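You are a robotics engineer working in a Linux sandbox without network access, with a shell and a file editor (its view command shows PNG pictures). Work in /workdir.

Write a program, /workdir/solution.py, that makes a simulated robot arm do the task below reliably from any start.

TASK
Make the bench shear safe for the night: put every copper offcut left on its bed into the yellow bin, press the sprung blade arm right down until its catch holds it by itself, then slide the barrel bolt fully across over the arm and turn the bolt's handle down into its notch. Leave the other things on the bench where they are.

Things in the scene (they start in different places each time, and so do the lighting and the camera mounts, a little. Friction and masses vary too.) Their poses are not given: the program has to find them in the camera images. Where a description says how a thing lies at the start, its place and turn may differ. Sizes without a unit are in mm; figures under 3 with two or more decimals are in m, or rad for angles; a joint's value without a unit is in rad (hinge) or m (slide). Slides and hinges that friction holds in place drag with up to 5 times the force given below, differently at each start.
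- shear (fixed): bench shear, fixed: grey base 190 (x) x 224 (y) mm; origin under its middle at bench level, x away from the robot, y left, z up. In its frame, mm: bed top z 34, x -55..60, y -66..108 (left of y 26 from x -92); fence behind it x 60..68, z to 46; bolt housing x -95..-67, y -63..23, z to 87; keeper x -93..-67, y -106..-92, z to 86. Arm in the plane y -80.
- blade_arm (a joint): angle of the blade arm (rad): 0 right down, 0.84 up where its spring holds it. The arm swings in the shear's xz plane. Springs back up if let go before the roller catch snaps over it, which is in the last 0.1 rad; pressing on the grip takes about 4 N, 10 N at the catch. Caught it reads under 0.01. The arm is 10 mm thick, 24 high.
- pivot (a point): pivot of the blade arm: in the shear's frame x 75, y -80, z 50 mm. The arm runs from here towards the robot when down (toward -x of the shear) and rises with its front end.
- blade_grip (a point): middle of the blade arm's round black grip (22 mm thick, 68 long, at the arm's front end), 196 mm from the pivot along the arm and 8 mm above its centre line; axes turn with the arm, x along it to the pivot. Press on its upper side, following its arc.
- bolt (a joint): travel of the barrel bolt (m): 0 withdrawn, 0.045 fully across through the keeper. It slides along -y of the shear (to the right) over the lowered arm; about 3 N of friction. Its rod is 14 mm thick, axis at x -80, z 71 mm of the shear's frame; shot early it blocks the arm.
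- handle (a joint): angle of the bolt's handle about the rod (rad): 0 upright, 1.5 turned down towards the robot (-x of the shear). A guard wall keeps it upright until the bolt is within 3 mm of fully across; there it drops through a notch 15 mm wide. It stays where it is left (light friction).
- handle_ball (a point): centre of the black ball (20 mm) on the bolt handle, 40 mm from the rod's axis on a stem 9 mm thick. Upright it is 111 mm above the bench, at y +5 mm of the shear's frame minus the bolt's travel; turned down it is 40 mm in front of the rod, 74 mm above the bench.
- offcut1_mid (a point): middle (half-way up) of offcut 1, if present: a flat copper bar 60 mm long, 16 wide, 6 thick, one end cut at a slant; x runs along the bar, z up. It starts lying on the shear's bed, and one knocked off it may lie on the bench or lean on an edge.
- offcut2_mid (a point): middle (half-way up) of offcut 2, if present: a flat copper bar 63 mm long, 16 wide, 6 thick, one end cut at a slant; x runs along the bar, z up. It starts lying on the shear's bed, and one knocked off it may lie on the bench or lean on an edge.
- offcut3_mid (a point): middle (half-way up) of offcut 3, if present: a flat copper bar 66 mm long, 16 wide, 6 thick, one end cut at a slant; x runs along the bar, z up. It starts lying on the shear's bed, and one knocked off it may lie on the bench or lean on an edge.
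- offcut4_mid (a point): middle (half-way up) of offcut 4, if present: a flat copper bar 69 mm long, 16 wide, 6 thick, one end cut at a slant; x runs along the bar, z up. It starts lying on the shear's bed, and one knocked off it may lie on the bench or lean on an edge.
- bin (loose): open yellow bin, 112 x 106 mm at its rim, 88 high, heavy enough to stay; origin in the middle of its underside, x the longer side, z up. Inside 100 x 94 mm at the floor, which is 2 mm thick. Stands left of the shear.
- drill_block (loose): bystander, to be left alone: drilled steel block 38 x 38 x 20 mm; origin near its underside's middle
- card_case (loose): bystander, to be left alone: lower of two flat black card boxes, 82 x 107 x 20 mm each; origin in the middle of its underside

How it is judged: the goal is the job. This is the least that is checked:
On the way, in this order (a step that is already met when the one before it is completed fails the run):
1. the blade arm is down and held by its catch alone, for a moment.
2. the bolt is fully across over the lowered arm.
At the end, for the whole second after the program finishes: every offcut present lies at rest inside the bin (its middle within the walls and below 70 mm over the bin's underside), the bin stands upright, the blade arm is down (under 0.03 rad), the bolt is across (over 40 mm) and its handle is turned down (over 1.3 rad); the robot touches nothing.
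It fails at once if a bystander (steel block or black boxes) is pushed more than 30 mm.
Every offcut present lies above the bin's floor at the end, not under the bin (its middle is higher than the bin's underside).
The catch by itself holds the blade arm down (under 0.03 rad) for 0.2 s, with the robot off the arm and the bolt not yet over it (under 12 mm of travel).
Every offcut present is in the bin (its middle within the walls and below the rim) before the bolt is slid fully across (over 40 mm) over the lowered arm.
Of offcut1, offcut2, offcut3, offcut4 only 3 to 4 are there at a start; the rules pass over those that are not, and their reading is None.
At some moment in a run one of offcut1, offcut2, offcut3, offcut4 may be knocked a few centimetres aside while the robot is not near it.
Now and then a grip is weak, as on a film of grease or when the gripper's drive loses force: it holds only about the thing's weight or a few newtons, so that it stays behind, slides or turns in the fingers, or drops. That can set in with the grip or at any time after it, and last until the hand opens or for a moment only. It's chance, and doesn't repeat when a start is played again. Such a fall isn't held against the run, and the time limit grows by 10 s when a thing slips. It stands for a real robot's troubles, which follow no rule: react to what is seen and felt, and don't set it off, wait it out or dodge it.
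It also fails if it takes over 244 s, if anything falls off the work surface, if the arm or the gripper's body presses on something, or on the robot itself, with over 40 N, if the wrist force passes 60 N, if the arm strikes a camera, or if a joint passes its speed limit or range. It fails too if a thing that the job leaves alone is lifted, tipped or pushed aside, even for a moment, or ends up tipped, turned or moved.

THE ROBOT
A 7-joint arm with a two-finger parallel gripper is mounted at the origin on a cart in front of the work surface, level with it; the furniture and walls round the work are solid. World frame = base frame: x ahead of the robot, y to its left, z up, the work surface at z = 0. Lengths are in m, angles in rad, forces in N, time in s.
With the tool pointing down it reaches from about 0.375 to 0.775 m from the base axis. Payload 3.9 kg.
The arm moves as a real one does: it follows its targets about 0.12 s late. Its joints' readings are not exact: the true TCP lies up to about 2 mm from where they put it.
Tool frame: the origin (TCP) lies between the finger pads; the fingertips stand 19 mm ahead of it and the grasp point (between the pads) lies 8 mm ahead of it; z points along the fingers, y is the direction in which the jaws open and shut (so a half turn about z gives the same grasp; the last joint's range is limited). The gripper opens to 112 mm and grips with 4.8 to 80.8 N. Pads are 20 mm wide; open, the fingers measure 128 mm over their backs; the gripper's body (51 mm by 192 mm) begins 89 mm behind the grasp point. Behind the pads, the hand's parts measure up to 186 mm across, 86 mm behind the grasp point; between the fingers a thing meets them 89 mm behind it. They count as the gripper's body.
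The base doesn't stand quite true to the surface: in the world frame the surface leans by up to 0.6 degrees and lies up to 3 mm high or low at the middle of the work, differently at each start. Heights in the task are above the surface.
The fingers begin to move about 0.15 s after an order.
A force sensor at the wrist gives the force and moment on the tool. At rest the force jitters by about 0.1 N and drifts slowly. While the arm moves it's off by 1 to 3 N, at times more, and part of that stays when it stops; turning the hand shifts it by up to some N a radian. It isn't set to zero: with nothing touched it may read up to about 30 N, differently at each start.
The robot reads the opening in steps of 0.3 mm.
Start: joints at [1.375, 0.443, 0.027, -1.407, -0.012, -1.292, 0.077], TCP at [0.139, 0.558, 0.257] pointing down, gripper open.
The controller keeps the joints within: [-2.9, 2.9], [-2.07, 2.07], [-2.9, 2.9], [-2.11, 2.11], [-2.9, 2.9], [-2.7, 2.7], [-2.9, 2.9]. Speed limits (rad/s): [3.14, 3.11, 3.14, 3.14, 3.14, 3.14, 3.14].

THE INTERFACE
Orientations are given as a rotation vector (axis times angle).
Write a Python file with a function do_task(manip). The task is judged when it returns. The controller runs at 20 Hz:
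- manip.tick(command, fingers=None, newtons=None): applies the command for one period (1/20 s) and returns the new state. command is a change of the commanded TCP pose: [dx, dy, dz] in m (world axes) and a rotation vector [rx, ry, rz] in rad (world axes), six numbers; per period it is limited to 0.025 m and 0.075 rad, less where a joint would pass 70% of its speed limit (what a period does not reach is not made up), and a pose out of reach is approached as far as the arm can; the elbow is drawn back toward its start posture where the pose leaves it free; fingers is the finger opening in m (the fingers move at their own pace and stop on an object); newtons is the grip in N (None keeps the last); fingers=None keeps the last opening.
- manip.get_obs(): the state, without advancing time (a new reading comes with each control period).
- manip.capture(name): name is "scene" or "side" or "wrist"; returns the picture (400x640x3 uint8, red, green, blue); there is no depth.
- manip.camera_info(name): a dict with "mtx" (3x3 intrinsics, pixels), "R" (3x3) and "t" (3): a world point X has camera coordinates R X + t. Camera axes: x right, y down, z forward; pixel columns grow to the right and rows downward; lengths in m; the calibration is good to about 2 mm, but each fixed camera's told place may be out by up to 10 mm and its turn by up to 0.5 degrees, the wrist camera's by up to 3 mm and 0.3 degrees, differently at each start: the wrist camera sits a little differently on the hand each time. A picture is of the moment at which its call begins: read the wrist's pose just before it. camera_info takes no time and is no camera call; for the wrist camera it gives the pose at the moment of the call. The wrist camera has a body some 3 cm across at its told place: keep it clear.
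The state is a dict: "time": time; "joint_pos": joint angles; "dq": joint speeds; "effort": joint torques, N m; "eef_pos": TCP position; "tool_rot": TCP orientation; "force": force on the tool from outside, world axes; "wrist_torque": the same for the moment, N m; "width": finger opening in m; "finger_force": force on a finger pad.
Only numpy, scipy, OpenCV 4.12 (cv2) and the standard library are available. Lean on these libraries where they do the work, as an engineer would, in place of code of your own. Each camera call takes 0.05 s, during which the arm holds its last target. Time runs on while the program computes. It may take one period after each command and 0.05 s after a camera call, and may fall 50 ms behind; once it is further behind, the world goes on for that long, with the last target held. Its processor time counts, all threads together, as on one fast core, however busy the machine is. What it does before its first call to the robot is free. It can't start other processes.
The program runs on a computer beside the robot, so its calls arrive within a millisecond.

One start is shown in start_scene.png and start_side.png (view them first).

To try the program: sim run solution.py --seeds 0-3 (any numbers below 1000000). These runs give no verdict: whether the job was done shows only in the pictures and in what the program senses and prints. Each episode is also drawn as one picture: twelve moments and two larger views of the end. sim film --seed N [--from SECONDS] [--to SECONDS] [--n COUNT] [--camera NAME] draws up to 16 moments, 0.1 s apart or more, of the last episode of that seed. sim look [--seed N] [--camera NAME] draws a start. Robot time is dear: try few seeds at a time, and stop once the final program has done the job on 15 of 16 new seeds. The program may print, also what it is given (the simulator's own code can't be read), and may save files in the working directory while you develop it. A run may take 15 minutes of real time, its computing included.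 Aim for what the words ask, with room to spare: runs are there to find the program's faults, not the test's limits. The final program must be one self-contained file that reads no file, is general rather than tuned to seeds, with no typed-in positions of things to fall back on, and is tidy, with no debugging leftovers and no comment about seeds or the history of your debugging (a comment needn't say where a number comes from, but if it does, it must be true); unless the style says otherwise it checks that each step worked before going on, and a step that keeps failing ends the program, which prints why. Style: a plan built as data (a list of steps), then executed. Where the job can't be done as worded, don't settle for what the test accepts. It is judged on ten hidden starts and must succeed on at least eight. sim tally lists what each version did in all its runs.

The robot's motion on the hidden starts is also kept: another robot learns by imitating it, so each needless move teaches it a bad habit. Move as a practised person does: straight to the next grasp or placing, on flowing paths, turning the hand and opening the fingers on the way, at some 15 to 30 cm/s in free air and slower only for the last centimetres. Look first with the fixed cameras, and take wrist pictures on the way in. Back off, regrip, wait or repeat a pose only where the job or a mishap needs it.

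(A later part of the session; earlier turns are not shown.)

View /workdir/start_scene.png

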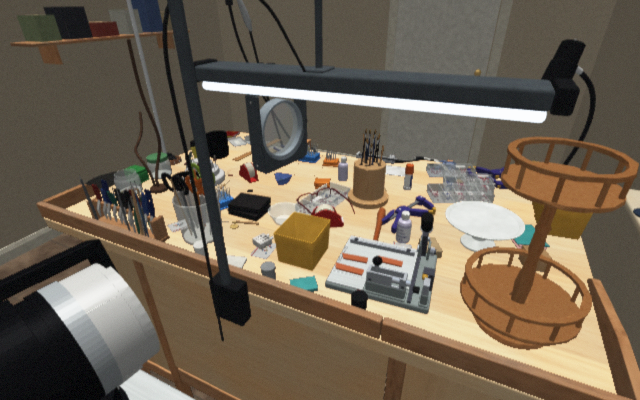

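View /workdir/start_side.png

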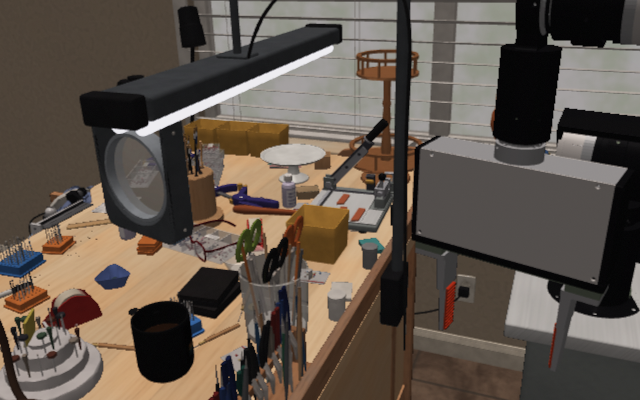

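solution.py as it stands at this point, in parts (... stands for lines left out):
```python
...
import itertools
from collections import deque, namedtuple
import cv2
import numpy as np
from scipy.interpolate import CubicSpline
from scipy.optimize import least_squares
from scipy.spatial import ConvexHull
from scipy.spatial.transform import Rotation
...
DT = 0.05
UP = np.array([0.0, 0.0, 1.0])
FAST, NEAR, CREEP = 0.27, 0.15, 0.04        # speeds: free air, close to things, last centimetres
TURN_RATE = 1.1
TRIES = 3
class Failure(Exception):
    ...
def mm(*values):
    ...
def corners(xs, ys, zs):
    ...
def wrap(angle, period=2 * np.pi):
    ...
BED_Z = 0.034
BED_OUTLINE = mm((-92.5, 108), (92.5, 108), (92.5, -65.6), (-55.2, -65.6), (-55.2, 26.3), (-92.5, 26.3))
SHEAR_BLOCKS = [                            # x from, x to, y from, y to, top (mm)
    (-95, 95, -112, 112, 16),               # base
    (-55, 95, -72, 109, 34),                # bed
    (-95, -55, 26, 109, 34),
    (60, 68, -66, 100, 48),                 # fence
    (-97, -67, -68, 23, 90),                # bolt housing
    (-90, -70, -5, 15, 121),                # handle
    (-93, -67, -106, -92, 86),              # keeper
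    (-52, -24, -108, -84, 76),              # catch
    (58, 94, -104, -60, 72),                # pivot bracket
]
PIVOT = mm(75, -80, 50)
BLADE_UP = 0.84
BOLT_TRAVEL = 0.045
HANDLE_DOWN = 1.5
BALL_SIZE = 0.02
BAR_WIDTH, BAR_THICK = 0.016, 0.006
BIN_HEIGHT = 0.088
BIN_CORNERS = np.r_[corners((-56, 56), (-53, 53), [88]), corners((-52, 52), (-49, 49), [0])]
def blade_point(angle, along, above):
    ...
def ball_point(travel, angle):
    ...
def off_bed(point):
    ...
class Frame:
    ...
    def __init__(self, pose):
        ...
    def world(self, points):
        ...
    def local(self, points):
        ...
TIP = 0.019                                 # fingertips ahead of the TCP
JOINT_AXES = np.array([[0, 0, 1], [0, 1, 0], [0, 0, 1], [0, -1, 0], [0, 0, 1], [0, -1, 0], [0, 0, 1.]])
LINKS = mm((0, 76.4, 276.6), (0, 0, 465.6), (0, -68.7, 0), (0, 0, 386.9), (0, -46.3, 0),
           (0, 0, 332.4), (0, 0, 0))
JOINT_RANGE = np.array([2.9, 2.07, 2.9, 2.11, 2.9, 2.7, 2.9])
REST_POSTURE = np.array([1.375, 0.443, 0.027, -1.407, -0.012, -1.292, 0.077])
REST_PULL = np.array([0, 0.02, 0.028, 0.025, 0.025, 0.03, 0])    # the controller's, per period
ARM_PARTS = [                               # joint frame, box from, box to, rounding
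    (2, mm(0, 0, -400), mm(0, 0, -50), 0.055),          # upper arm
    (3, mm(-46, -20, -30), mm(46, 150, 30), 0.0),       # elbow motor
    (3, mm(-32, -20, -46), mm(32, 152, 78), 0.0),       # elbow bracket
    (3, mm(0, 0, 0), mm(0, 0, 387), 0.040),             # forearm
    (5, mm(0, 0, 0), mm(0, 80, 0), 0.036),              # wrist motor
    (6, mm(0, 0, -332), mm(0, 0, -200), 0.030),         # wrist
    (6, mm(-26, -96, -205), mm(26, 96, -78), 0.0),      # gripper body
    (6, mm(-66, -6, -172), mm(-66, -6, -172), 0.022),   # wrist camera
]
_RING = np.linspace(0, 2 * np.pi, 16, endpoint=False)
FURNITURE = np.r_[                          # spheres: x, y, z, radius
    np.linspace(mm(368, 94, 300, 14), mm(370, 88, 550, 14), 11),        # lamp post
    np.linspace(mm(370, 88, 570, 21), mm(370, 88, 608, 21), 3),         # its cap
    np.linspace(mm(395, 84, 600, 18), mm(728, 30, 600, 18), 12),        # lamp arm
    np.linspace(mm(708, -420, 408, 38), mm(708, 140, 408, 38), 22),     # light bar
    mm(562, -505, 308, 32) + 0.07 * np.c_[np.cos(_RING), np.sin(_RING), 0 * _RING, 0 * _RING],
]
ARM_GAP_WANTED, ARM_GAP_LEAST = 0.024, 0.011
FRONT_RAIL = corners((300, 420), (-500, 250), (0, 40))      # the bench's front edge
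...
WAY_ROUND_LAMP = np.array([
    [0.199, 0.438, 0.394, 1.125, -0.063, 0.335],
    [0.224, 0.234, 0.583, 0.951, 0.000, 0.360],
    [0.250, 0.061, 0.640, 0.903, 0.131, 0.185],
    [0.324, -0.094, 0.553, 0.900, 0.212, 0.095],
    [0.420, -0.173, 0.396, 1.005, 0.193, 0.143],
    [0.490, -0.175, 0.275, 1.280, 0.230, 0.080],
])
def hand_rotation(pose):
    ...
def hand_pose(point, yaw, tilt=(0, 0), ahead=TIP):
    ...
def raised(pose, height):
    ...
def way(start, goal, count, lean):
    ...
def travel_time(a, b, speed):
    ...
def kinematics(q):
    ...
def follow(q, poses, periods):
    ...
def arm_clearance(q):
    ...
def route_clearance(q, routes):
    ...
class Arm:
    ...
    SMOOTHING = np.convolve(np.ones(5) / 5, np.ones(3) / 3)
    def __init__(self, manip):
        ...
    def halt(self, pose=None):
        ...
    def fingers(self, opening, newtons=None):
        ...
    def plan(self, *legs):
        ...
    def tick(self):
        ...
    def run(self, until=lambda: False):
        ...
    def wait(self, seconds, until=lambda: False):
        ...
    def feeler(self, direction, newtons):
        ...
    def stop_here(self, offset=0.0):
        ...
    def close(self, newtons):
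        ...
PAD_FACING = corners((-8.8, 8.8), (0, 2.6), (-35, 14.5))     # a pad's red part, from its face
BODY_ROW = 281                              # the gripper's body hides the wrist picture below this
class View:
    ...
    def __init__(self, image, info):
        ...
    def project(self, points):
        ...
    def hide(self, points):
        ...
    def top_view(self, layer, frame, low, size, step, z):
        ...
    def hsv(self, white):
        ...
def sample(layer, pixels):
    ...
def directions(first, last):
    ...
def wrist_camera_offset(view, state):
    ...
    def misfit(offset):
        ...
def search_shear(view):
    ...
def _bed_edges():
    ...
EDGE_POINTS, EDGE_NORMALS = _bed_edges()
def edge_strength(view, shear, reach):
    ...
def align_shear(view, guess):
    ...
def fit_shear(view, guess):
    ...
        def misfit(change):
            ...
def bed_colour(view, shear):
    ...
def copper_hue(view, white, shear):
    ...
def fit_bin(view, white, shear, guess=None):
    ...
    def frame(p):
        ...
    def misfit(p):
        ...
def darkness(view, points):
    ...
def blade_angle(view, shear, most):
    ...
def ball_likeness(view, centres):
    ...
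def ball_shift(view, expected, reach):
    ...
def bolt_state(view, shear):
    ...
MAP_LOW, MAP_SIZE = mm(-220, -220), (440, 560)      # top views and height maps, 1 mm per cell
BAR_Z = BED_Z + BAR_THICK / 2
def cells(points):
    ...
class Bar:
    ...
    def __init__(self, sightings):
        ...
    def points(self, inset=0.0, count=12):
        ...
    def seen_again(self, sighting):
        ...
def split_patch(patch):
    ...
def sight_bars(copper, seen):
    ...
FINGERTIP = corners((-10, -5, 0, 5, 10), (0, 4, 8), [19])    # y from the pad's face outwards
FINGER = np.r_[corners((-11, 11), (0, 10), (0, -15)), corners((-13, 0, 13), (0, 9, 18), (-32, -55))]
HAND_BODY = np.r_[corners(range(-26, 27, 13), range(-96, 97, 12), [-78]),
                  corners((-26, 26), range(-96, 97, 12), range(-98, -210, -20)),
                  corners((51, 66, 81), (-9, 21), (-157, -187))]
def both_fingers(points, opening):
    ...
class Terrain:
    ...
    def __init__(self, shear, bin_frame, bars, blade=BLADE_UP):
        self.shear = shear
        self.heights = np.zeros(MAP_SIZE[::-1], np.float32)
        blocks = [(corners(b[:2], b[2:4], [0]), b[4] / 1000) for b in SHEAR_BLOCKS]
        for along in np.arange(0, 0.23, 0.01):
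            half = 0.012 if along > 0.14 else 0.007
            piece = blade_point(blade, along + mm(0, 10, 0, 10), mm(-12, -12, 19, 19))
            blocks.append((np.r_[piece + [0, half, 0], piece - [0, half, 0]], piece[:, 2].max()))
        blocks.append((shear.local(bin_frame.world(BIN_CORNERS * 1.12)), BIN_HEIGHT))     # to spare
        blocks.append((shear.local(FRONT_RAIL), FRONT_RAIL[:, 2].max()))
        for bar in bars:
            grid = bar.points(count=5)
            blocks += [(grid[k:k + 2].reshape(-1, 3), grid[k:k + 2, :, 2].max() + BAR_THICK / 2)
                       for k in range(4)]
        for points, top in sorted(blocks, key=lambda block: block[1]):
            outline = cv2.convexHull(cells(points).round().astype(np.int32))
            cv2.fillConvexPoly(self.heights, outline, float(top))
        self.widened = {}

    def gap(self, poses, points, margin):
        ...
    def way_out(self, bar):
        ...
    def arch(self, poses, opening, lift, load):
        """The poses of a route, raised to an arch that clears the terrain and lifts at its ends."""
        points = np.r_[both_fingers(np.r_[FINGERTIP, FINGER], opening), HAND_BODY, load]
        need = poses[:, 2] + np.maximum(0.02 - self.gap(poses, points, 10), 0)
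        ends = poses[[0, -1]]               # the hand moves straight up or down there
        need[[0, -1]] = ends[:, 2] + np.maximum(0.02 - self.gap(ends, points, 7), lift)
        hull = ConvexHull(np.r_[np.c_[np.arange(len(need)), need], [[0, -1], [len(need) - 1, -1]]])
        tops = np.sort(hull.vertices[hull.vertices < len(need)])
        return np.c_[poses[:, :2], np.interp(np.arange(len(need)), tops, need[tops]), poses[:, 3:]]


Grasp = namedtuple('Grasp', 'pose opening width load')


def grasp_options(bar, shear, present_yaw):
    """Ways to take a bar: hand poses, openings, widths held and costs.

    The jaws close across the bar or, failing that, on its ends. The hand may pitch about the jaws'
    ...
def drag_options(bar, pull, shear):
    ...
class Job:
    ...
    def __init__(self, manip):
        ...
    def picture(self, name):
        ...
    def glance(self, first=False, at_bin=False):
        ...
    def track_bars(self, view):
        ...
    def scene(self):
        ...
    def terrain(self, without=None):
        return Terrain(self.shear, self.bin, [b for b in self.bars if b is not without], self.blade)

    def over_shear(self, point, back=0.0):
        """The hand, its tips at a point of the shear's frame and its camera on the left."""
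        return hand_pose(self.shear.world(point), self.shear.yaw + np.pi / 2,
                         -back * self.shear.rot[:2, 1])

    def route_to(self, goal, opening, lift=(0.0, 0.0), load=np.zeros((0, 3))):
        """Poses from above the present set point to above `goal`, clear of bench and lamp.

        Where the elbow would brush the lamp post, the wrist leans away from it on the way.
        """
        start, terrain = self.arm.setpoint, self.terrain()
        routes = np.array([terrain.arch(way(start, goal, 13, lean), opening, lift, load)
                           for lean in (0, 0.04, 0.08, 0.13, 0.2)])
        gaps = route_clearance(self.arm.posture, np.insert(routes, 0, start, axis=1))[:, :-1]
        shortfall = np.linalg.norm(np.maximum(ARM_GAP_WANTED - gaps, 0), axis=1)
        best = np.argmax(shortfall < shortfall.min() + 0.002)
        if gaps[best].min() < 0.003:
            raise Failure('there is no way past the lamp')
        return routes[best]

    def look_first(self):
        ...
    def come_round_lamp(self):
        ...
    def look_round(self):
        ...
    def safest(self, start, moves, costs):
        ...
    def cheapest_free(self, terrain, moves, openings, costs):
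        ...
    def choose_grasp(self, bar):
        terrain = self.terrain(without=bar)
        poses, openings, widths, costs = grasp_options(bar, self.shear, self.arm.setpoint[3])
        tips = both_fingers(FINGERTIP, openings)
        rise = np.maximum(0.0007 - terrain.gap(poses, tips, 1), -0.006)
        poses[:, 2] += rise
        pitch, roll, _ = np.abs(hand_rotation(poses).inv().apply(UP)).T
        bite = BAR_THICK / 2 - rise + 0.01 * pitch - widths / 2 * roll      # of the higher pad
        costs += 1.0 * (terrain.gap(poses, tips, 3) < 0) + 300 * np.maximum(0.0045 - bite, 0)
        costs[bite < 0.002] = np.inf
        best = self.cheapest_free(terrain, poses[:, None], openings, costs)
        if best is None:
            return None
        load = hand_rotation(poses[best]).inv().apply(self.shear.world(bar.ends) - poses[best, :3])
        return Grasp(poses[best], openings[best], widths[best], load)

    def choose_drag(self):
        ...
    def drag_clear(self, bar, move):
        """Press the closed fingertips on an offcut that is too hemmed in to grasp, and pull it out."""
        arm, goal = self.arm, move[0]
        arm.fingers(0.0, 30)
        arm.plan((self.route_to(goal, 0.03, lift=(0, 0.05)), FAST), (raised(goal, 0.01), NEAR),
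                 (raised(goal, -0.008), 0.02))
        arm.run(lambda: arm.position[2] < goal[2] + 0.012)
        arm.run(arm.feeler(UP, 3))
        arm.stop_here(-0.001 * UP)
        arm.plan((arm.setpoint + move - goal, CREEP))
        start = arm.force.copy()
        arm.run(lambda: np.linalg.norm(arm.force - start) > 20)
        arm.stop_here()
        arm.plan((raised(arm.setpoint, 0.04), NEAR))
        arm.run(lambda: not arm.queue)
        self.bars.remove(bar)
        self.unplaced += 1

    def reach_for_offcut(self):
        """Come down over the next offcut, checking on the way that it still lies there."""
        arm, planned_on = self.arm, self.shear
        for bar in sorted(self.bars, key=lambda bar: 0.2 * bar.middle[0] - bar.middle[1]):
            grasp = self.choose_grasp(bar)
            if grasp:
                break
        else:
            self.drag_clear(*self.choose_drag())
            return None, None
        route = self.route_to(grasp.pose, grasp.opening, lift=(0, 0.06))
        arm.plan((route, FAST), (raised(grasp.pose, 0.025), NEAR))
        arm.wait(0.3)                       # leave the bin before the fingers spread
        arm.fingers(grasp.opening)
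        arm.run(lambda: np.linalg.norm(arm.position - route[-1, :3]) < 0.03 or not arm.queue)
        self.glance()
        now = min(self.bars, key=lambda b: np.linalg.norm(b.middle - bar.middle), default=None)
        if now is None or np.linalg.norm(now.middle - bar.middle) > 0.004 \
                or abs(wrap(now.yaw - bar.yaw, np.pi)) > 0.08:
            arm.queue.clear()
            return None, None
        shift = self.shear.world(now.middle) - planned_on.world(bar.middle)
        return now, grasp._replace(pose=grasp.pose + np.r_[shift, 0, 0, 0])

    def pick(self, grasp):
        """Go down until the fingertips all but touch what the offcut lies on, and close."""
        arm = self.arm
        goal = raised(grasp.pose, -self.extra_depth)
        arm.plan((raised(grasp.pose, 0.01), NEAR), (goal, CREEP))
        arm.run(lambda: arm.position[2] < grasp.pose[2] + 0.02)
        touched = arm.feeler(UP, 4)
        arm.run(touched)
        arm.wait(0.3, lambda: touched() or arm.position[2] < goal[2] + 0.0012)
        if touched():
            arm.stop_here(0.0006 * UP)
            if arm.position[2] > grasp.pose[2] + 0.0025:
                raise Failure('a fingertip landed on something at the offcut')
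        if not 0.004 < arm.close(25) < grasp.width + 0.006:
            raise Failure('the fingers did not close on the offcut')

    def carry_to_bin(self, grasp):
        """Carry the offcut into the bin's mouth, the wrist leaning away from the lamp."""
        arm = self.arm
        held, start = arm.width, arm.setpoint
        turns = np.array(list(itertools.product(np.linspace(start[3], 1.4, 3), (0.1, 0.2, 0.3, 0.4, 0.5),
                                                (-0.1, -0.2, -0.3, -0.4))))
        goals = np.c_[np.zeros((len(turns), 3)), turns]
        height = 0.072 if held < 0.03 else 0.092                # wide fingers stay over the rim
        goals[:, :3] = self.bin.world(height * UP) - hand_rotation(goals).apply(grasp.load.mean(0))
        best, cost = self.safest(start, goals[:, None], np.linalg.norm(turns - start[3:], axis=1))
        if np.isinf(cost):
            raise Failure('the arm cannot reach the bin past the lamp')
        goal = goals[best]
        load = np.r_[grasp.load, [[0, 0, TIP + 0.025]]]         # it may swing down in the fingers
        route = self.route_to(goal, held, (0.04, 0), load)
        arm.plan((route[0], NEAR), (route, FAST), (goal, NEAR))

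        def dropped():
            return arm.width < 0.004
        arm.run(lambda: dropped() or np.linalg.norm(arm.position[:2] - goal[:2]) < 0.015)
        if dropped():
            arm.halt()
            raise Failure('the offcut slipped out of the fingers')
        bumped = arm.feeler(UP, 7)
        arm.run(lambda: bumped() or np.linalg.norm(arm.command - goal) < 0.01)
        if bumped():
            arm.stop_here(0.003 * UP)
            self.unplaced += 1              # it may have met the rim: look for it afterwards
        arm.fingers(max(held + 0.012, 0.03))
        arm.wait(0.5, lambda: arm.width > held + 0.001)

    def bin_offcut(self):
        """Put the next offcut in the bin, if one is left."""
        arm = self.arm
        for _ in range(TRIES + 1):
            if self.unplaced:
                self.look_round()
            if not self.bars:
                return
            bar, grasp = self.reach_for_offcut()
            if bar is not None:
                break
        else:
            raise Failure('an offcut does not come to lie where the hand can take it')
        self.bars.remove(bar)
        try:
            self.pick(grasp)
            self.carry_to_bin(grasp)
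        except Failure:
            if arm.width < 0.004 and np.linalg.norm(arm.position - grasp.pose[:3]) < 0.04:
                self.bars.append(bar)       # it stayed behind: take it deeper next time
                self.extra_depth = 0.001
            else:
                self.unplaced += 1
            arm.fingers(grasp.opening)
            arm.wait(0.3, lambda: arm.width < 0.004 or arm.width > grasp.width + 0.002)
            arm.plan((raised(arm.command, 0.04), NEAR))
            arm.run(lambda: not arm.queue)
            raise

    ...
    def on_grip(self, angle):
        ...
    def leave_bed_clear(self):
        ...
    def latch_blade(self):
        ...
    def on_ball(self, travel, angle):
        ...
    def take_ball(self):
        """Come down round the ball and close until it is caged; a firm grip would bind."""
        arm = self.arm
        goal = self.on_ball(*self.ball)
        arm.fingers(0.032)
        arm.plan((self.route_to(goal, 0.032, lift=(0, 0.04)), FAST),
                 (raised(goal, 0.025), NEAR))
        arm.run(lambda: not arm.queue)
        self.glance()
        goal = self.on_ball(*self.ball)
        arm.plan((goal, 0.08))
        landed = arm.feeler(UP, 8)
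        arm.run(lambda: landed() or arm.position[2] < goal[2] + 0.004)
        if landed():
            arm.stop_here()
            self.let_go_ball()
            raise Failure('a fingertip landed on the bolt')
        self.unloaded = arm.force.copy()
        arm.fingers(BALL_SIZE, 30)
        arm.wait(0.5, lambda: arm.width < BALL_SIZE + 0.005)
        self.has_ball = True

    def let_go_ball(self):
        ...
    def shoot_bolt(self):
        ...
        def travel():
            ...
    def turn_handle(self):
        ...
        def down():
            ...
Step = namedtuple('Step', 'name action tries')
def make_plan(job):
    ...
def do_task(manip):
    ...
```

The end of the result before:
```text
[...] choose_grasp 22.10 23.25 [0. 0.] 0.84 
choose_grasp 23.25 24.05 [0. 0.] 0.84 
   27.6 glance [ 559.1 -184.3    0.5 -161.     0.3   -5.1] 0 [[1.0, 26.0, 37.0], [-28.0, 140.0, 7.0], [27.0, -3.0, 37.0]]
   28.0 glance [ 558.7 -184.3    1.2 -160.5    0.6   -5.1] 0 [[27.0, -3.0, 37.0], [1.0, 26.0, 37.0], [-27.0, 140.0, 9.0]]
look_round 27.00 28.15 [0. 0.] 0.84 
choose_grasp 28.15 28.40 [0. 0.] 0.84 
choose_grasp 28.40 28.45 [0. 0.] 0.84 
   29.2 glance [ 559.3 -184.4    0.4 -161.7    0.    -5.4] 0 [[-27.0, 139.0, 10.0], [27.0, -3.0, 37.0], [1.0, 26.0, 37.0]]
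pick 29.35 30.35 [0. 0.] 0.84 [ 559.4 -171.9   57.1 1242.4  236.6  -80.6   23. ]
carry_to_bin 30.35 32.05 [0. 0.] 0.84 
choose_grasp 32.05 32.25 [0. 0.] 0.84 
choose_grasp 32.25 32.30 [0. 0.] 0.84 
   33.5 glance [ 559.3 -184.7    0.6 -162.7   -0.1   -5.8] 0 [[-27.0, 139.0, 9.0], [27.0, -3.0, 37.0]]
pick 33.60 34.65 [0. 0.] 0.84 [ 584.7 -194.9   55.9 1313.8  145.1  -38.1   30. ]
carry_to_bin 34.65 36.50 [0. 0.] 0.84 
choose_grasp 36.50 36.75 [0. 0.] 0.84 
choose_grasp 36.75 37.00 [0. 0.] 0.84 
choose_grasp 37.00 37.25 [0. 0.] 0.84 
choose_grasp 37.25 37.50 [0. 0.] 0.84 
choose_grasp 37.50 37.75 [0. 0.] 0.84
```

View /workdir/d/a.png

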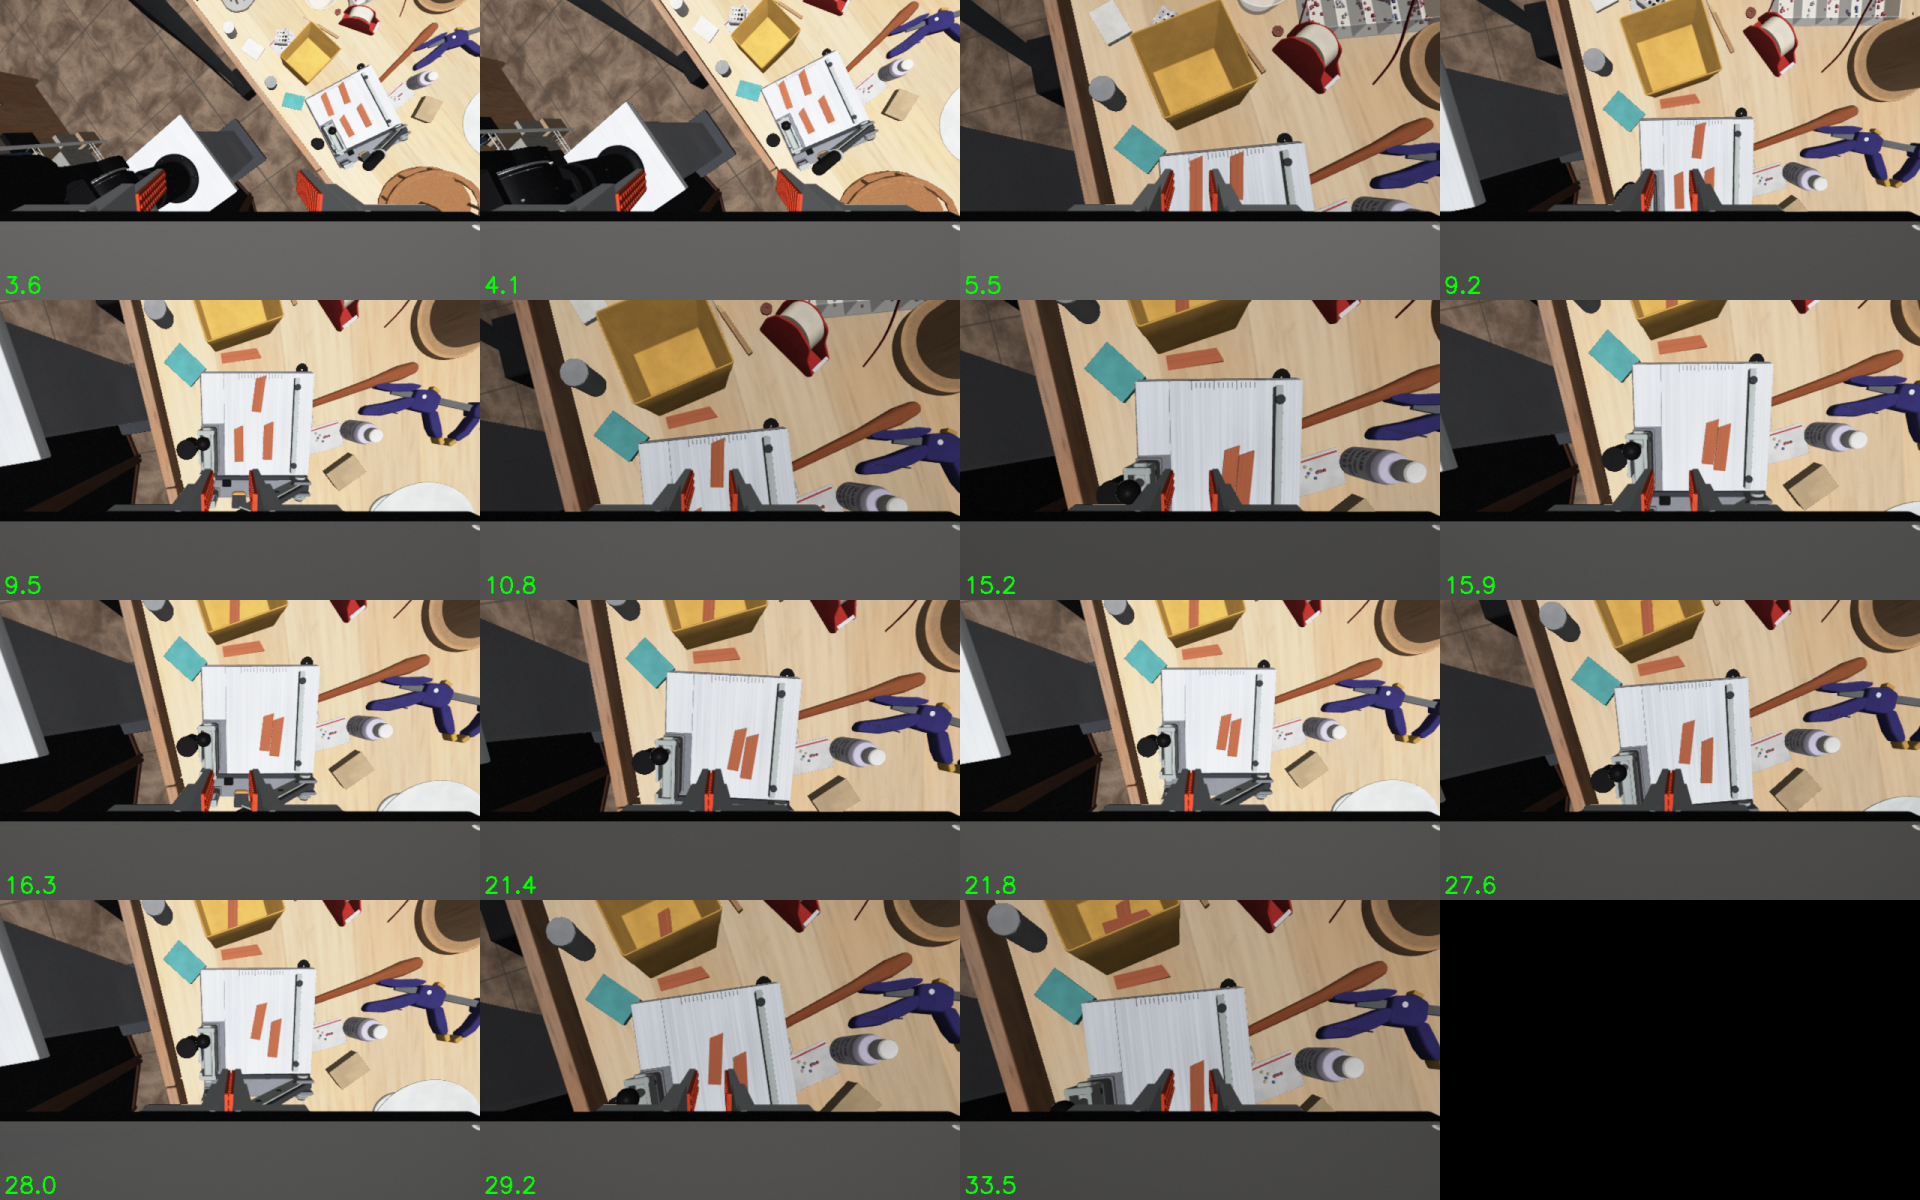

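```bash
cd /workdir && python3 an.py 3906336030 19.3 20.7 ;python3 an.py 3906336030 25 26.9 2
```

```text
min clear 0.023882674275334758 5.95 gaps []
19.30 [ 3.2  1.3 92.2] err [  0.7   1.5 -15.1] F [0. 0. 0.] w 0.5 ff 0.0 cl 27
19.35 [ 4.3  1.6 83. ] err [ -0.1   1.3 -13.5] F [ 0.2  0.4 -0.3] w 0.5 ff 0.0 cl 28
19.40 [ 4.8  1.9 74.9] err [ -0.6   1.1 -12. ] F [0.3 0.1 0.1] w 0.5 ff 0.0 cl 29
19.45 [ 4.8  2.2 67.7] err [ -0.7   0.9 -10.3] F [-0.3  0.1  0.2] w 0.5 ff 0.0 cl 29
19.50 [ 4.6  2.5 61.6] err [-0.5  0.6 -8.4] F [-0.5 -0.2 -0.4] w 0.5 ff 0.0 cl 30
19.55 [ 4.4  2.7 56.8] err [-0.3  0.4 -6.4] F [-0.7 -0.3 -0.5] w 0.5 ff 0.0 cl 30
19.60 [ 4.3  2.8 53.2] err [-0.2  0.2 -4.6] F [-0.4  0.3 -0.5] w 0.5 ff 0.0 cl 30
19.65 [ 4.3  2.9 50.8] err [-0.2  0.1 -3.4] F [-0.5 -0.1  0. ] w 0.5 ff 0.0 cl 30
19.70 [ 4.3  3.  49.2] err [-0.3  0.  -2.8] F [-0.6  0.1 -0.2] w 0.5 ff 0.0 cl 30
19.75 [ 4.5  3.1 48. ] err [-0.4 -0.  -2.6] F [-0.3 -0.   0. ] w 0.5 ff 0.0 cl 30
19.80 [ 4.6  3.1 47. ] err [-0.5 -0.1 -2.6] F [-0.5 -0.1 -0. ] w 0.5 ff 0.0 cl 30
19.85 [ 4.6  3.2 46. ] err [-0.5 -0.1 -2.6] F [-0.4  0.2  0. ] w 0.5 ff 0.0 cl 30
19.90 [ 4.6  3.2 44.9] err [-0.5 -0.2 -2.5] F [-0.5  0.2  0.1] w 0.5 ff 0.0 cl 30
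19.95 [ 4.5  3.3 43.8] err [-0.5 -0.2 -2.4] F [-0.5  0.1  0.1] w 0.5 ff 0.0 cl 31
20.00 [ 4.5  3.3 42.7] err [-0.4 -0.3 -2.3] F [-0.5  0.2  0.1] w 0.5 ff 0.0 cl 31
20.05 [ 4.4  3.4 41.5] err [-0.4 -0.3 -2.1] F [-0.6  0.5  0.5] w 0.5 ff 0.0 cl 31
20.10 [ 4.4  3.4 40.5] err [-0.4 -0.3 -2.1] F [-1.2  0.4  6. ] w 0.5 ff 3.2 cl 31
20.15 [ 4.4  3.4 40.1] err [-0.4 -0.3 -2.7] F [-2.4  0.4 18.4] w 0.5 ff 9.2 cl 31
20.20 [ 4.4  3.4 40.1] err [-0.1  0.1 -0.6] F [-2.3  0.5 18. ] w 0.5 ff 8.9 cl 31
20.25 [ 4.4  3.4 40.1] err [-0.4  0.4 -0.6] F [-2.4  0.5 18. ] w 0.5 ff 8.9 cl 31
20.30 [ 4.4  3.5 40.1] err [-0.9  1.  -0.6] F [-2.6 -1.8 18. ] w 0.5 ff 8.8 cl 31
20.35 [ 4.5  3.6 40.2] err [-1.8  1.7 -0.6] F [-1.6 -2.5 17.6] w 0.5 ff 8.6 cl 31
20.40 [ 4.4  4.1 40. ] err [-2.7  2.4 -0.5] F [-0.1 -3.4 23.8] w 0.5 ff 11.7 cl 31
20.45 [ 4.2  4.6 39.9] err [-3.7  3.4 -0.3] F [ 0.7 -4.9 31.8] w 0.5 ff 15.6 cl 31
20.50 [ 3.7  5.6 39.9] err [-4.5  3.9 -0.3] F [ 1.2 -3.5 29. ] w 0.5 ff 14.2 cl 31
20.55 [ 3.6  5.9 40. ] err [ 0.6 -1.2  0.4] F [-0.4  0.4 26.2] w 0.5 ff 13.2 cl 31
20.60 [ 3.6  5.8 40.4] err [ 0.6 -1.1  1.5] F [0.6 1.3 9. ] w 0.5 ff 4.6 cl 32
20.65 [ 3.   5.7 40.8] err [ 1.2 -0.9  4.1] F [ 0.3 -0.   1.2] w 0.5 ff 0.6 cl 32
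20.70 [ 1.5  5.8 41.4] err [ 2.6 -1.   8. ] F [-0.7 -0.4 -0.4] w 0.5 ff 0.0 cl 32
min clear 0.023882674275334758 5.95 gaps []
25.00 [ 8.7  5.6 87. ] err [  0.5   1.6 -15.2] F [0. 0. 0.] w 0.5 ff 0.0 cl 27
25.10 [ 9.8  6.  71.4] err [ -0.5   1.3 -12.3] F [-1.1 -0.8  1.1] w 0.5 ff 0.0 cl 28
25.20 [ 9.9  6.6 59.8] err [-0.6  0.7 -8.4] F [-0.   0.1  0.1] w 0.5 ff 0.0 cl 28
25.30 [ 9.5  7.1 52.6] err [-0.3  0.2 -4.6] F [-0.1 -0.6  0.8] w 0.5 ff 0.0 cl 28
25.40 [ 9.6  7.3 49.2] err [-0.4 -0.  -3.1] F [-0.3 -0.3  0.9] w 0.5 ff 0.0 cl 28
25.50 [ 9.6  7.4 46.9] err [-0.5 -0.1 -2.8] F [-0.7 -0.5  1.3] w 0.5 ff 0.0 cl 29
25.60 [ 9.5  7.5 44.6] err [-0.4 -0.2 -2.6] F [-0.1 -0.3  1.4] w 0.5 ff 0.0 cl 29
25.70 [ 9.4  7.6 42.3] err [-0.3 -0.3 -2.3] F [-0.5 -0.1  1.8] w 0.5 ff 0.4 cl 29
25.80 [ 9.7  7.5 41.5] err [-0.6 -0.2 -3.5] F [-3.7  0.5 22. ] w 0.5 ff 10.5 cl 29
25.90 [ 9.8  7.6 41.5] err [-0.6  0.5 -0.9] F [-4.3 -0.9 22. ] w 0.5 ff 10.6 cl 29
26.00 [10.1  7.7 41.5] err [-1.8  2.1 -0.8] F [-3.2 -2.3 22.8] w 0.5 ff 10.9 cl 30
26.10 [10.2  8.6 41.4] err [-3.7  4.2 -0.6] F [-0.3 -5.2 33. ] w 0.5 ff 16.1 cl 30
26.20 [ 9.4 11.3 41.4] err [-4.9  5.1 -0.6] F [ 1.3 -4.7 31.9] w 0.5 ff 15.2 cl 31
26.30 [ 7.8 15.1 41.4] err [-5.4  5.  -0.6] F [ 1.  -4.  31.5] w 0.5 ff 15.1 cl 32
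26.40 [ 6.1 18.7 41.5] err [-5.8  4.9 -0.6] F [ 0.4 -4.2 30.9] w 0.5 ff 15.0 cl 32
26.50 [ 4.4 22.1 41.5] err [-5.9  4.6 -0.6] F [ 0.9 -4.3 31.1] w 0.5 ff 15.0 cl 33
26.60 [ 3.2 24.7 41.6] err [-5.7  3.9 -0.6] F [ 1.1 -4.2 31.2] w 0.5 ff 14.9 cl 34
26.70 [ 2.5 26.  41.6] err [-5.3  3.1 -0.6] F [ 0.9 -4.1 31.2] w 0.5 ff 14.9 cl 34
26.80 [ 2.4 26.2 41.7] err [ 0.1 -0.2  0.4] F [ 1.6 -2.3 20.8] w 0.5 ff 10.0 cl 34
26.90 [ 0.8 27.  42.7] err [ 1.5 -0.9  3.9] F [ 0.  -0.7  1.3] w 0.5 ff 0.1 cl 35
```

```bash
cd /workdir && cat > e10.py <<'EOF'
exec(open('ed.py').read())
between("        arm.plan((self.route_to(goal, 0.03, lift=(0, 0.05))","        arm.stop_here()\n        arm.plan((raised(arm.setpoint, 0.04)",'''        arm.plan((self.route_to(goal, 0.03, lift=(0, 0.05)), FAST), (raised(goal, 0.006), NEAR),
                 (raised(goal, -0.008), 0.01))
        arm.run(lambda: arm.position[2] < goal[2] + 0.012)
        unloaded = arm.force.copy()
        arm.run(arm.feeler(UP, 3))
        arm.stop_here(-0.0004 * UP)
        arm.plan((arm.setpoint + move - goal, CREEP))
        arm.run(lambda: np.linalg.norm((arm.force - unloaded) / [15, 15, 40]) > 1)
''')
rep("BIN_CORNERS * 1.12)), BIN_HEIGHT))     # to spare","BIN_CORNERS * 1.04)), BIN_HEIGHT))")
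rep("Grasp = namedtuple('Grasp', 'pose opening width load')","""Grasp = namedtuple('Grasp', 'pose way_up opening width load')    # way_up: pose change per height""")
rep('''        load = hand_rotation(poses[best]).inv().apply(self.shear.world(bar.ends) - poses[best, :3])
        return Grasp(poses[best], openings[best], widths[best], load)
''','''        pose, rotation = poses[best], hand_rotation(poses[best])
        way_up = rotation.apply(UP) if off_bed(bar.middle) > 0 else UP      # slant in under the bin's rim
        load = rotation.inv().apply(self.shear.world(bar.ends) - pose[:3])
        return Grasp(pose, np.r_[way_up / way_up[2], 0, 0, 0], openings[best], widths[best], load)
''')
rep('''        route = self.route_to(grasp.pose, grasp.opening, lift=(0, 0.06))
        arm.plan((route, FAST), (raised(grasp.pose, 0.025), NEAR))
''','''        over = grasp.pose + 0.035 * grasp.way_up
        route = self.route_to(over, grasp.opening, lift=0.025)
        arm.plan((route, FAST), (over, NEAR))
''')
rep('''        arm.plan((raised(grasp.pose, 0.01), NEAR), (goal, CREEP))
''','''        arm.plan((grasp.pose + np.outer((0.035, 0.01), grasp.way_up), NEAR), (goal, CREEP))
''')
rep('''        held, start = arm.width, arm.setpoint
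''','''        held, start = arm.width, arm.setpoint + 0.04 * grasp.way_up
''')
rep('''        route = self.route_to(goal, held, (0.04, 0), load)
        arm.plan((route[0], NEAR), (route, FAST), (goal, NEAR))''','''        route = self.route_to(goal, held, start=start, load=load)
        arm.plan(([start, route[0]], NEAR), (route, FAST), (goal, NEAR))''')
rep("arm.plan((raised(arm.command, 0.04), NEAR))","arm.plan((arm.command + 0.04 * grasp.way_up, NEAR))")
rep('''    def route_to(self, goal, opening, lift=(0.0, 0.0), load=np.zeros((0, 3))):
        """Poses from above the present set point to above `goal`, clear of bench and lamp.
''','''    def route_to(self, goal, opening, lift=0.0, start=None, load=np.zeros((0, 3))):
        """Poses from above `start` (or the set point) to `lift` or more above `goal`, clear of all.
''')
rep("start, terrain = self.arm.setpoint, self.terrain()","start, terrain = self.arm.setpoint if start is None else start, self.terrain()")
rep("self.gap(ends, points, 7), lift)","self.gap(ends, points, 7), [0, lift])")
rep("that clears the terrain and lifts at its ends","that clears the terrain and ends `lift` higher")
rep("lift=(0, 0.05)","lift=0.05");rep("lift=(0, 0.04)","lift=0.04")
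rep("self.safest(start, goals[:, None]","self.safest(arm.setpoint, goals[:, None]")
save()
EOF
python3 e10.py; grep -n "lift" solution.py;  export OMP_NUM_THREADS=1 OPENBLAS_NUM_THREADS=1; python3 mc.py 0 120 | cut -c1-200; python3 mc.py 2 160 | cut -c1-200|head -13; unset OMP_NUM_THREADS; sim run dev3.py --seeds 12 2>&1 | grep -v drawn;  python3 an.py 3906336030
```

```text
695:    def arch(self, poses, opening, lift, load):
696:        """The poses of a route, raised to an arch that clears the terrain and ends `lift` higher."""
700:        need[[0, -1]] = ends[:, 2] + np.maximum(0.02 - self.gap(ends, points, 7), [0, lift])
840:    def route_to(self, goal, opening, lift=0.0, start=None, load=np.zeros((0, 3))):
841:        """Poses from above `start` (or the set point) to `lift` or more above `goal`, clear of all.
846:        routes = np.array([terrain.arch(way(start, goal, 13, lean), opening, lift, load)
961:        arm.plan((self.route_to(goal, 0.03, lift=0.05), FAST), (raised(goal, 0.006), NEAR),
986:        route = self.route_to(over, grasp.opening, lift=0.025)
1135:        arm.plan((self.route_to(goal, 0.032, lift=0.04), FAST),
arm [16.02 18.22 20.52 21.31 25.17]
body [ 5.74  6.04  8.86 10.68 13.1 ]
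time [25.85 26.1  26.49 26.98 28.4 ]
cpu [41.85 43.57 47.76 55.41 83.85]
16 pick 11 carry 72 [ 0.57 -0.22 -0.15] [[1.34, 0.24, -0.06, 30.0], [1.32, 0.24, -0.06, 30.0], [1.53, 0.05, -0.0, 30.0], [1.61, 0.0, 0.0, 30.0]]
16 pick 12 carry 117 [ 0.57 -0.22  0.06] [[1.5, 0.25, -0.02, 30.0], [1.43, 0.25, -0.04, 30.0], [1.69, 0.05, 0.01, 30.0], [1.79, 0.05, 0.01, 30.0]]
17 pick 13 carry 100 [ 0.57 -0.2  -0.11] [[1.53, 0.35, -0.01, 30.0], [1.33, 0.29, -0.07, 30.0], [1.66, 0.1, 0.01, 30.0], [1.48, 0.1, -0.01, 30.0]]
18 pick 10 carry 31 [ 0.57 -0.22  0.09] [[1.86, 0.19, 0.06, 30.0], [1.57, 0.3, -0.0, 30.0], [1.82, 0.05, 0.01, 30.0], [1.58, 0.05, 0.0, 30.0]]
18 pick 7 carry 114 [ 0.57 -0.22 -0.04] [[1.69, 0.2, 0.02, 30.0], [1.56, 0.2, -0.0, 30.0], [1.67, 0.05, 0.0, 30.0], [1.53, 0.05, -0.0, 30.0]]
19 go 6 carry 102 [ 0.55 -0.2   0.17] [[1.94, 0.19, 0.07, 30.0], [1.86, 0.29, 0.08, 30.0], [1.91, 0.09, 0.03, 30.0], [1.73, 0.15, 0.02, 30.0]]
20 pick 6 carry 38 [ 0.56 -0.21  0.12] [[1.67, 0.2, 0.02, 30.0], [1.78, 0.2, 0.04, 30.0], [1.65, 0.1, 0.01, 30.0], [1.7, 0.1, 0.01, 30.0]]
21 go 6 carry 44 [ 0.55 -0.21 -0.05] [[1.59, 0.2, 0.0, 30.0], [1.7, 0.2, 0.02, 30.0], [1.64, 0.05, 0.0, 30.0], [1.39, 0.1, -0.02, 30.0]]
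0 fail 0 drag
arm [ 8.42 15.55 20.35 21.68 26.16]
body [ 5.59  6.1   9.55 11.29 13.29]
time [14.95 16.85 26.15 27.38 31.15]
cpu [ 40.65  45.37  55.93  63.19 103.02]
8 pick 13 carry 49 [ 0.56 -0.2  -0.06] [[1.46, 0.3, -0.03, 30.0], [1.91, 0.34, 0.08, 30.0], [1.32, 0.15, -0.04, 30.0], [1.47, 0.1, -0.01, 30.0]]
11 carry 12 carry 48 [ 0.56 -0.2   0.01] [[2.04, 0.37, 0.15, 30.0], [1.69, 0.3, 0.03, 30.0], [1.57, 0.35, -0.0, 30.0], [1.39, 0.15, -0.03, 30.0]]
13 pick 11 carry 143 [ 0.56 -0.18  0.  ] [[1.51, 0.45, -0.07, 23.0], [1.55, 0.3, -0.01, 30.0], [1.63, 0.15, 0.01, 30.0], [1.6, 0.15, 0.0, 30.0]]
13 carry 10 carry 96 [ 0.57 -0.19  0.03] [[0.55, 0.26, -0.43, 23.0], [1.76, 0.25, 0.05, 30.0], [1.56, 0.15, -0.0, 30.0], [1.4, 0.15, -0.03, 30.0]]
14 pick 9 carry 137 [ 0.57 -0.21 -0.04] [[1.48, 0.39, -0.08, 79.97], [1.36, 0.24, -0.05, 30.0], [1.47, 0.25, -0.03, 30.0], [1.64, 0.05, -0.04, 30.0]]
15 pick 6 carry 57 [ 0.57 -0.2   0.18] [[0.25, 0.01, -0.05, 30.0], [1.67, 0.15, 0.02, 30.0], [1.93, 0.19, 0.07, 30.0], [1.58, 0.1, 0.0, 30.0]]
22 go 6 carry 123 [ 0.57 -0.22 -0.15] [[1.47, 0.4, -0.04, 79.97], [1.55, 0.2, -0.0, 30.0], [1.59, 0.05, 0.0, 30.0], [1.31, 0.1, -0.03, 30.0]]
23 go 6 carry 27 [ 0.57 -0.21 -0.2 ] [[1.5, 0.5, -0.03, 30.0], [1.28, 0.29, -0.09, 30.0], [1.51, 0.2, -0.01, 30.0], [1.47, 0.05, -0.01, 30.0]]
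44 fail 0 drag
seed 12: ran (34.55 s, 0.05 s of it while the program computed)
  peaks (forces smoothed over 0.04 s; joint_speed as a share of its limit): {'wrist_N': 26.91, 'joint_speed': 0.32}
  printed:
    7.4 drop [-47.8468  87.4583 100.8629]
    bin offcut 1 (if there is one): the offcut slipped out of the fingers
    8.3 look_round 4
    15.4 look_round 3
    18.8 drag [11.  4. 37.] 1.48352986419518
    [[ 0.564  -0.1829  0.0616  1.5371  0.12    0.    ]
     [ 0.5576 -0.1726  0.0617  1.5371  0.1439  0.    ]
     [ 0.5512 -0.1623  0.0618  1.5371  0.1679  0.    ]]
    21.9 look_round 3
    bin offcut 4 (if there is one): there is no room for the hand at an offcut
    bin offcut 4 (if there is one): there is no room for the hand at an offcut
    bin offcut 4 (if there is one): there is no room for the hand at an offcut
    bin offcut 4 (if there is one): there is no room for the hand at an offcut
    bin offcut 4 (if there is one): there is no room for the hand at an offcut
    Stopped: could not bin offcut 4 (if there is one).
    log 3906336030
1 run
min clear 0.024481668786206102 6.05 gaps []
look_first 0.00 0.10 [0. 0.] 0.84 
   3.6 glance [ 557.2 -182.2    2.6 -162.8    0.1   -0.9] 0 [[-31.0, -9.0, 37.0], [19.0, -4.0, 37.0], [-49.0, 69.0, 37.0], [2.0, 75.0, 37.0]]
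   4.1 glance [ 557.4 -182.6    2.8 -160.3    0.3   -1.7] 0 [[-31.0, -8.0, 37.0], [19.0, -3.0, 37.0], [-49.0, 69.0, 37.0], [2.0, 75.0, 37.0]]
choose_grasp 4.55 4.70 [0. 0.] 0.84 
   5.5 glance [ 559.4 -184.1    1.5 -160.6    0.1   -1.5] 0 [[-31.0, -8.0, 37.0], [19.0, -3.0, 37.0], [-49.0, 69.0, 37.0], [2.0, 75.0, 37.0]]
pick 5.70 6.85 [0. 0.] 0.84 [ 525.2  -96.8   57.4 1315.2  338.6  -88.5   30. ]
carry_to_bin 6.85 8.00 [0. 0.] 0.84 
   9.2 glance [ 559.  -184.3    1.7 -162.5    0.    -1.9] 0 [[-31.0, -9.0, 37.0], [2.0, 74.0, 37.0], [-25.0, 137.0, 12.0], [19.0, -3.0, 37.0]]
   9.6 glance [ 558.6 -184.5    1.  -160.9    0.6   -2.3] 0 [[-31.0, -9.0, 37.0], [19.0, -4.0, 37.0], [2.0, 75.0, 37.0], [-24.0, 137.0, 10.0]]
look_round 8.30 9.75 [0. 0.] 0.84 
choose_grasp 9.75 10.05 [0. 0.] 0.84 
choose_grasp 10.05 10.10 [0. 0.] 0.84 
   10.9 glance [ 559.9 -184.5    0.3 -160.5    0.6   -2.4] 0 [[2.0, 75.0, 37.0], [-24.0, 137.0, 8.0], [-31.0, -9.0, 37.0], [19.0, -4.0, 37.0]]
pick 11.05 12.20 [0. 0.] 0.84 [ 571.7 -116.5   56.2 1288.6  288.1  -83.6   30. ]
carry_to_bin 12.20 13.75 [0. 0.] 0.84 
choose_grasp 13.75 14.05 [0. 0.] 0.84 
choose_grasp 14.05 14.10 [0. 0.] 0.84 
   15.2 glance [ 559.5 -184.3    0.3 -161.4    0.2   -2.8] 1 [[-24.0, 137.0, 8.0], [19.0, -4.0, 37.0]]
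   16.0 glance [ 558.8 -184.2    0.8 -163.2    0.3   -3.2] 1 [[-24.0, 136.0, 8.0], [19.0, -4.0, 37.0]]
   16.4 glance [ 558.4 -184.3    1.8 -162.9    0.3   -3.4] 0 [[11.0, 4.0, 37.0], [28.0, -4.0, 37.0], [-24.0, 136.0, 10.0]]
look_round 15.40 16.55 [0. 0.] 0.84 
choose_grasp 16.55 16.90 [0. 0.] 0.84 
choose_grasp 16.90 17.95 [0. 0.] 0.84 
choose_grasp 17.95 18.75 [0. 0.] 0.84 
   22.5 glance [ 559.2 -184.3    0.6 -161.     0.5   -3.5] 1 [[-24.0, 136.0, 8.0], [28.0, -4.0, 37.0]]
   22.9 glance [ 558.5 -184.5    1.3 -162.5    0.3   -4. ] 0 [[28.0, -3.0, 37.0], [-6.0, 22.0, 37.0], [-24.0, 136.0, 10.0]]
look_round 21.90 23.00 [0. 0.] 0.84 
choose_grasp 23.00 23.30 [0. 0.] 0.84 
choose_grasp 23.30 23.35 [0. 0.] 0.84 
   24.1 glance [ 559.3 -184.4    0.3 -161.4    0.1   -4.1] 0 [[-6.0, 22.0, 37.0], [-24.0, 137.0, 7.0], [28.0, -3.0, 37.0]]
pick 24.25 25.35 [0. 0.] 0.84 [ 556.  -165.2   55.7 1278.6  191.5  -57.6   30. ]
carry_to_bin 25.35 27.10 [0. 0.] 0.84 
choose_grasp 27.10 27.40 [0. 0.] 0.84 
choose_grasp 27.40 27.45 [0. 0.] 0.84 
   28.6 glance [ 559.4 -184.6    0.7 -162.5   -0.1   -4.4] 0 [[-24.0, 137.0, 7.0], [28.0, -3.0, 37.0]]
pick 28.75 29.90 [0. 0.] 0.84 [ 585.3 -195.2   55.9 1318.1  145.2  -37.5   30. ]
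carry_to_bin 29.90 31.75 [0. 0.] 0.84 
choose_grasp 31.75 32.05 [0. 0.] 0.84 
choose_grasp 32.05 32.35 [0. 0.] 0.84 
choose_grasp 32.35 32.65 [0. 0.] 0.84 
choose_grasp 32.65 32.95 [0. 0.] 0.84 
choose_grasp 32.95 33.25 [0. 0.] 0.84
```

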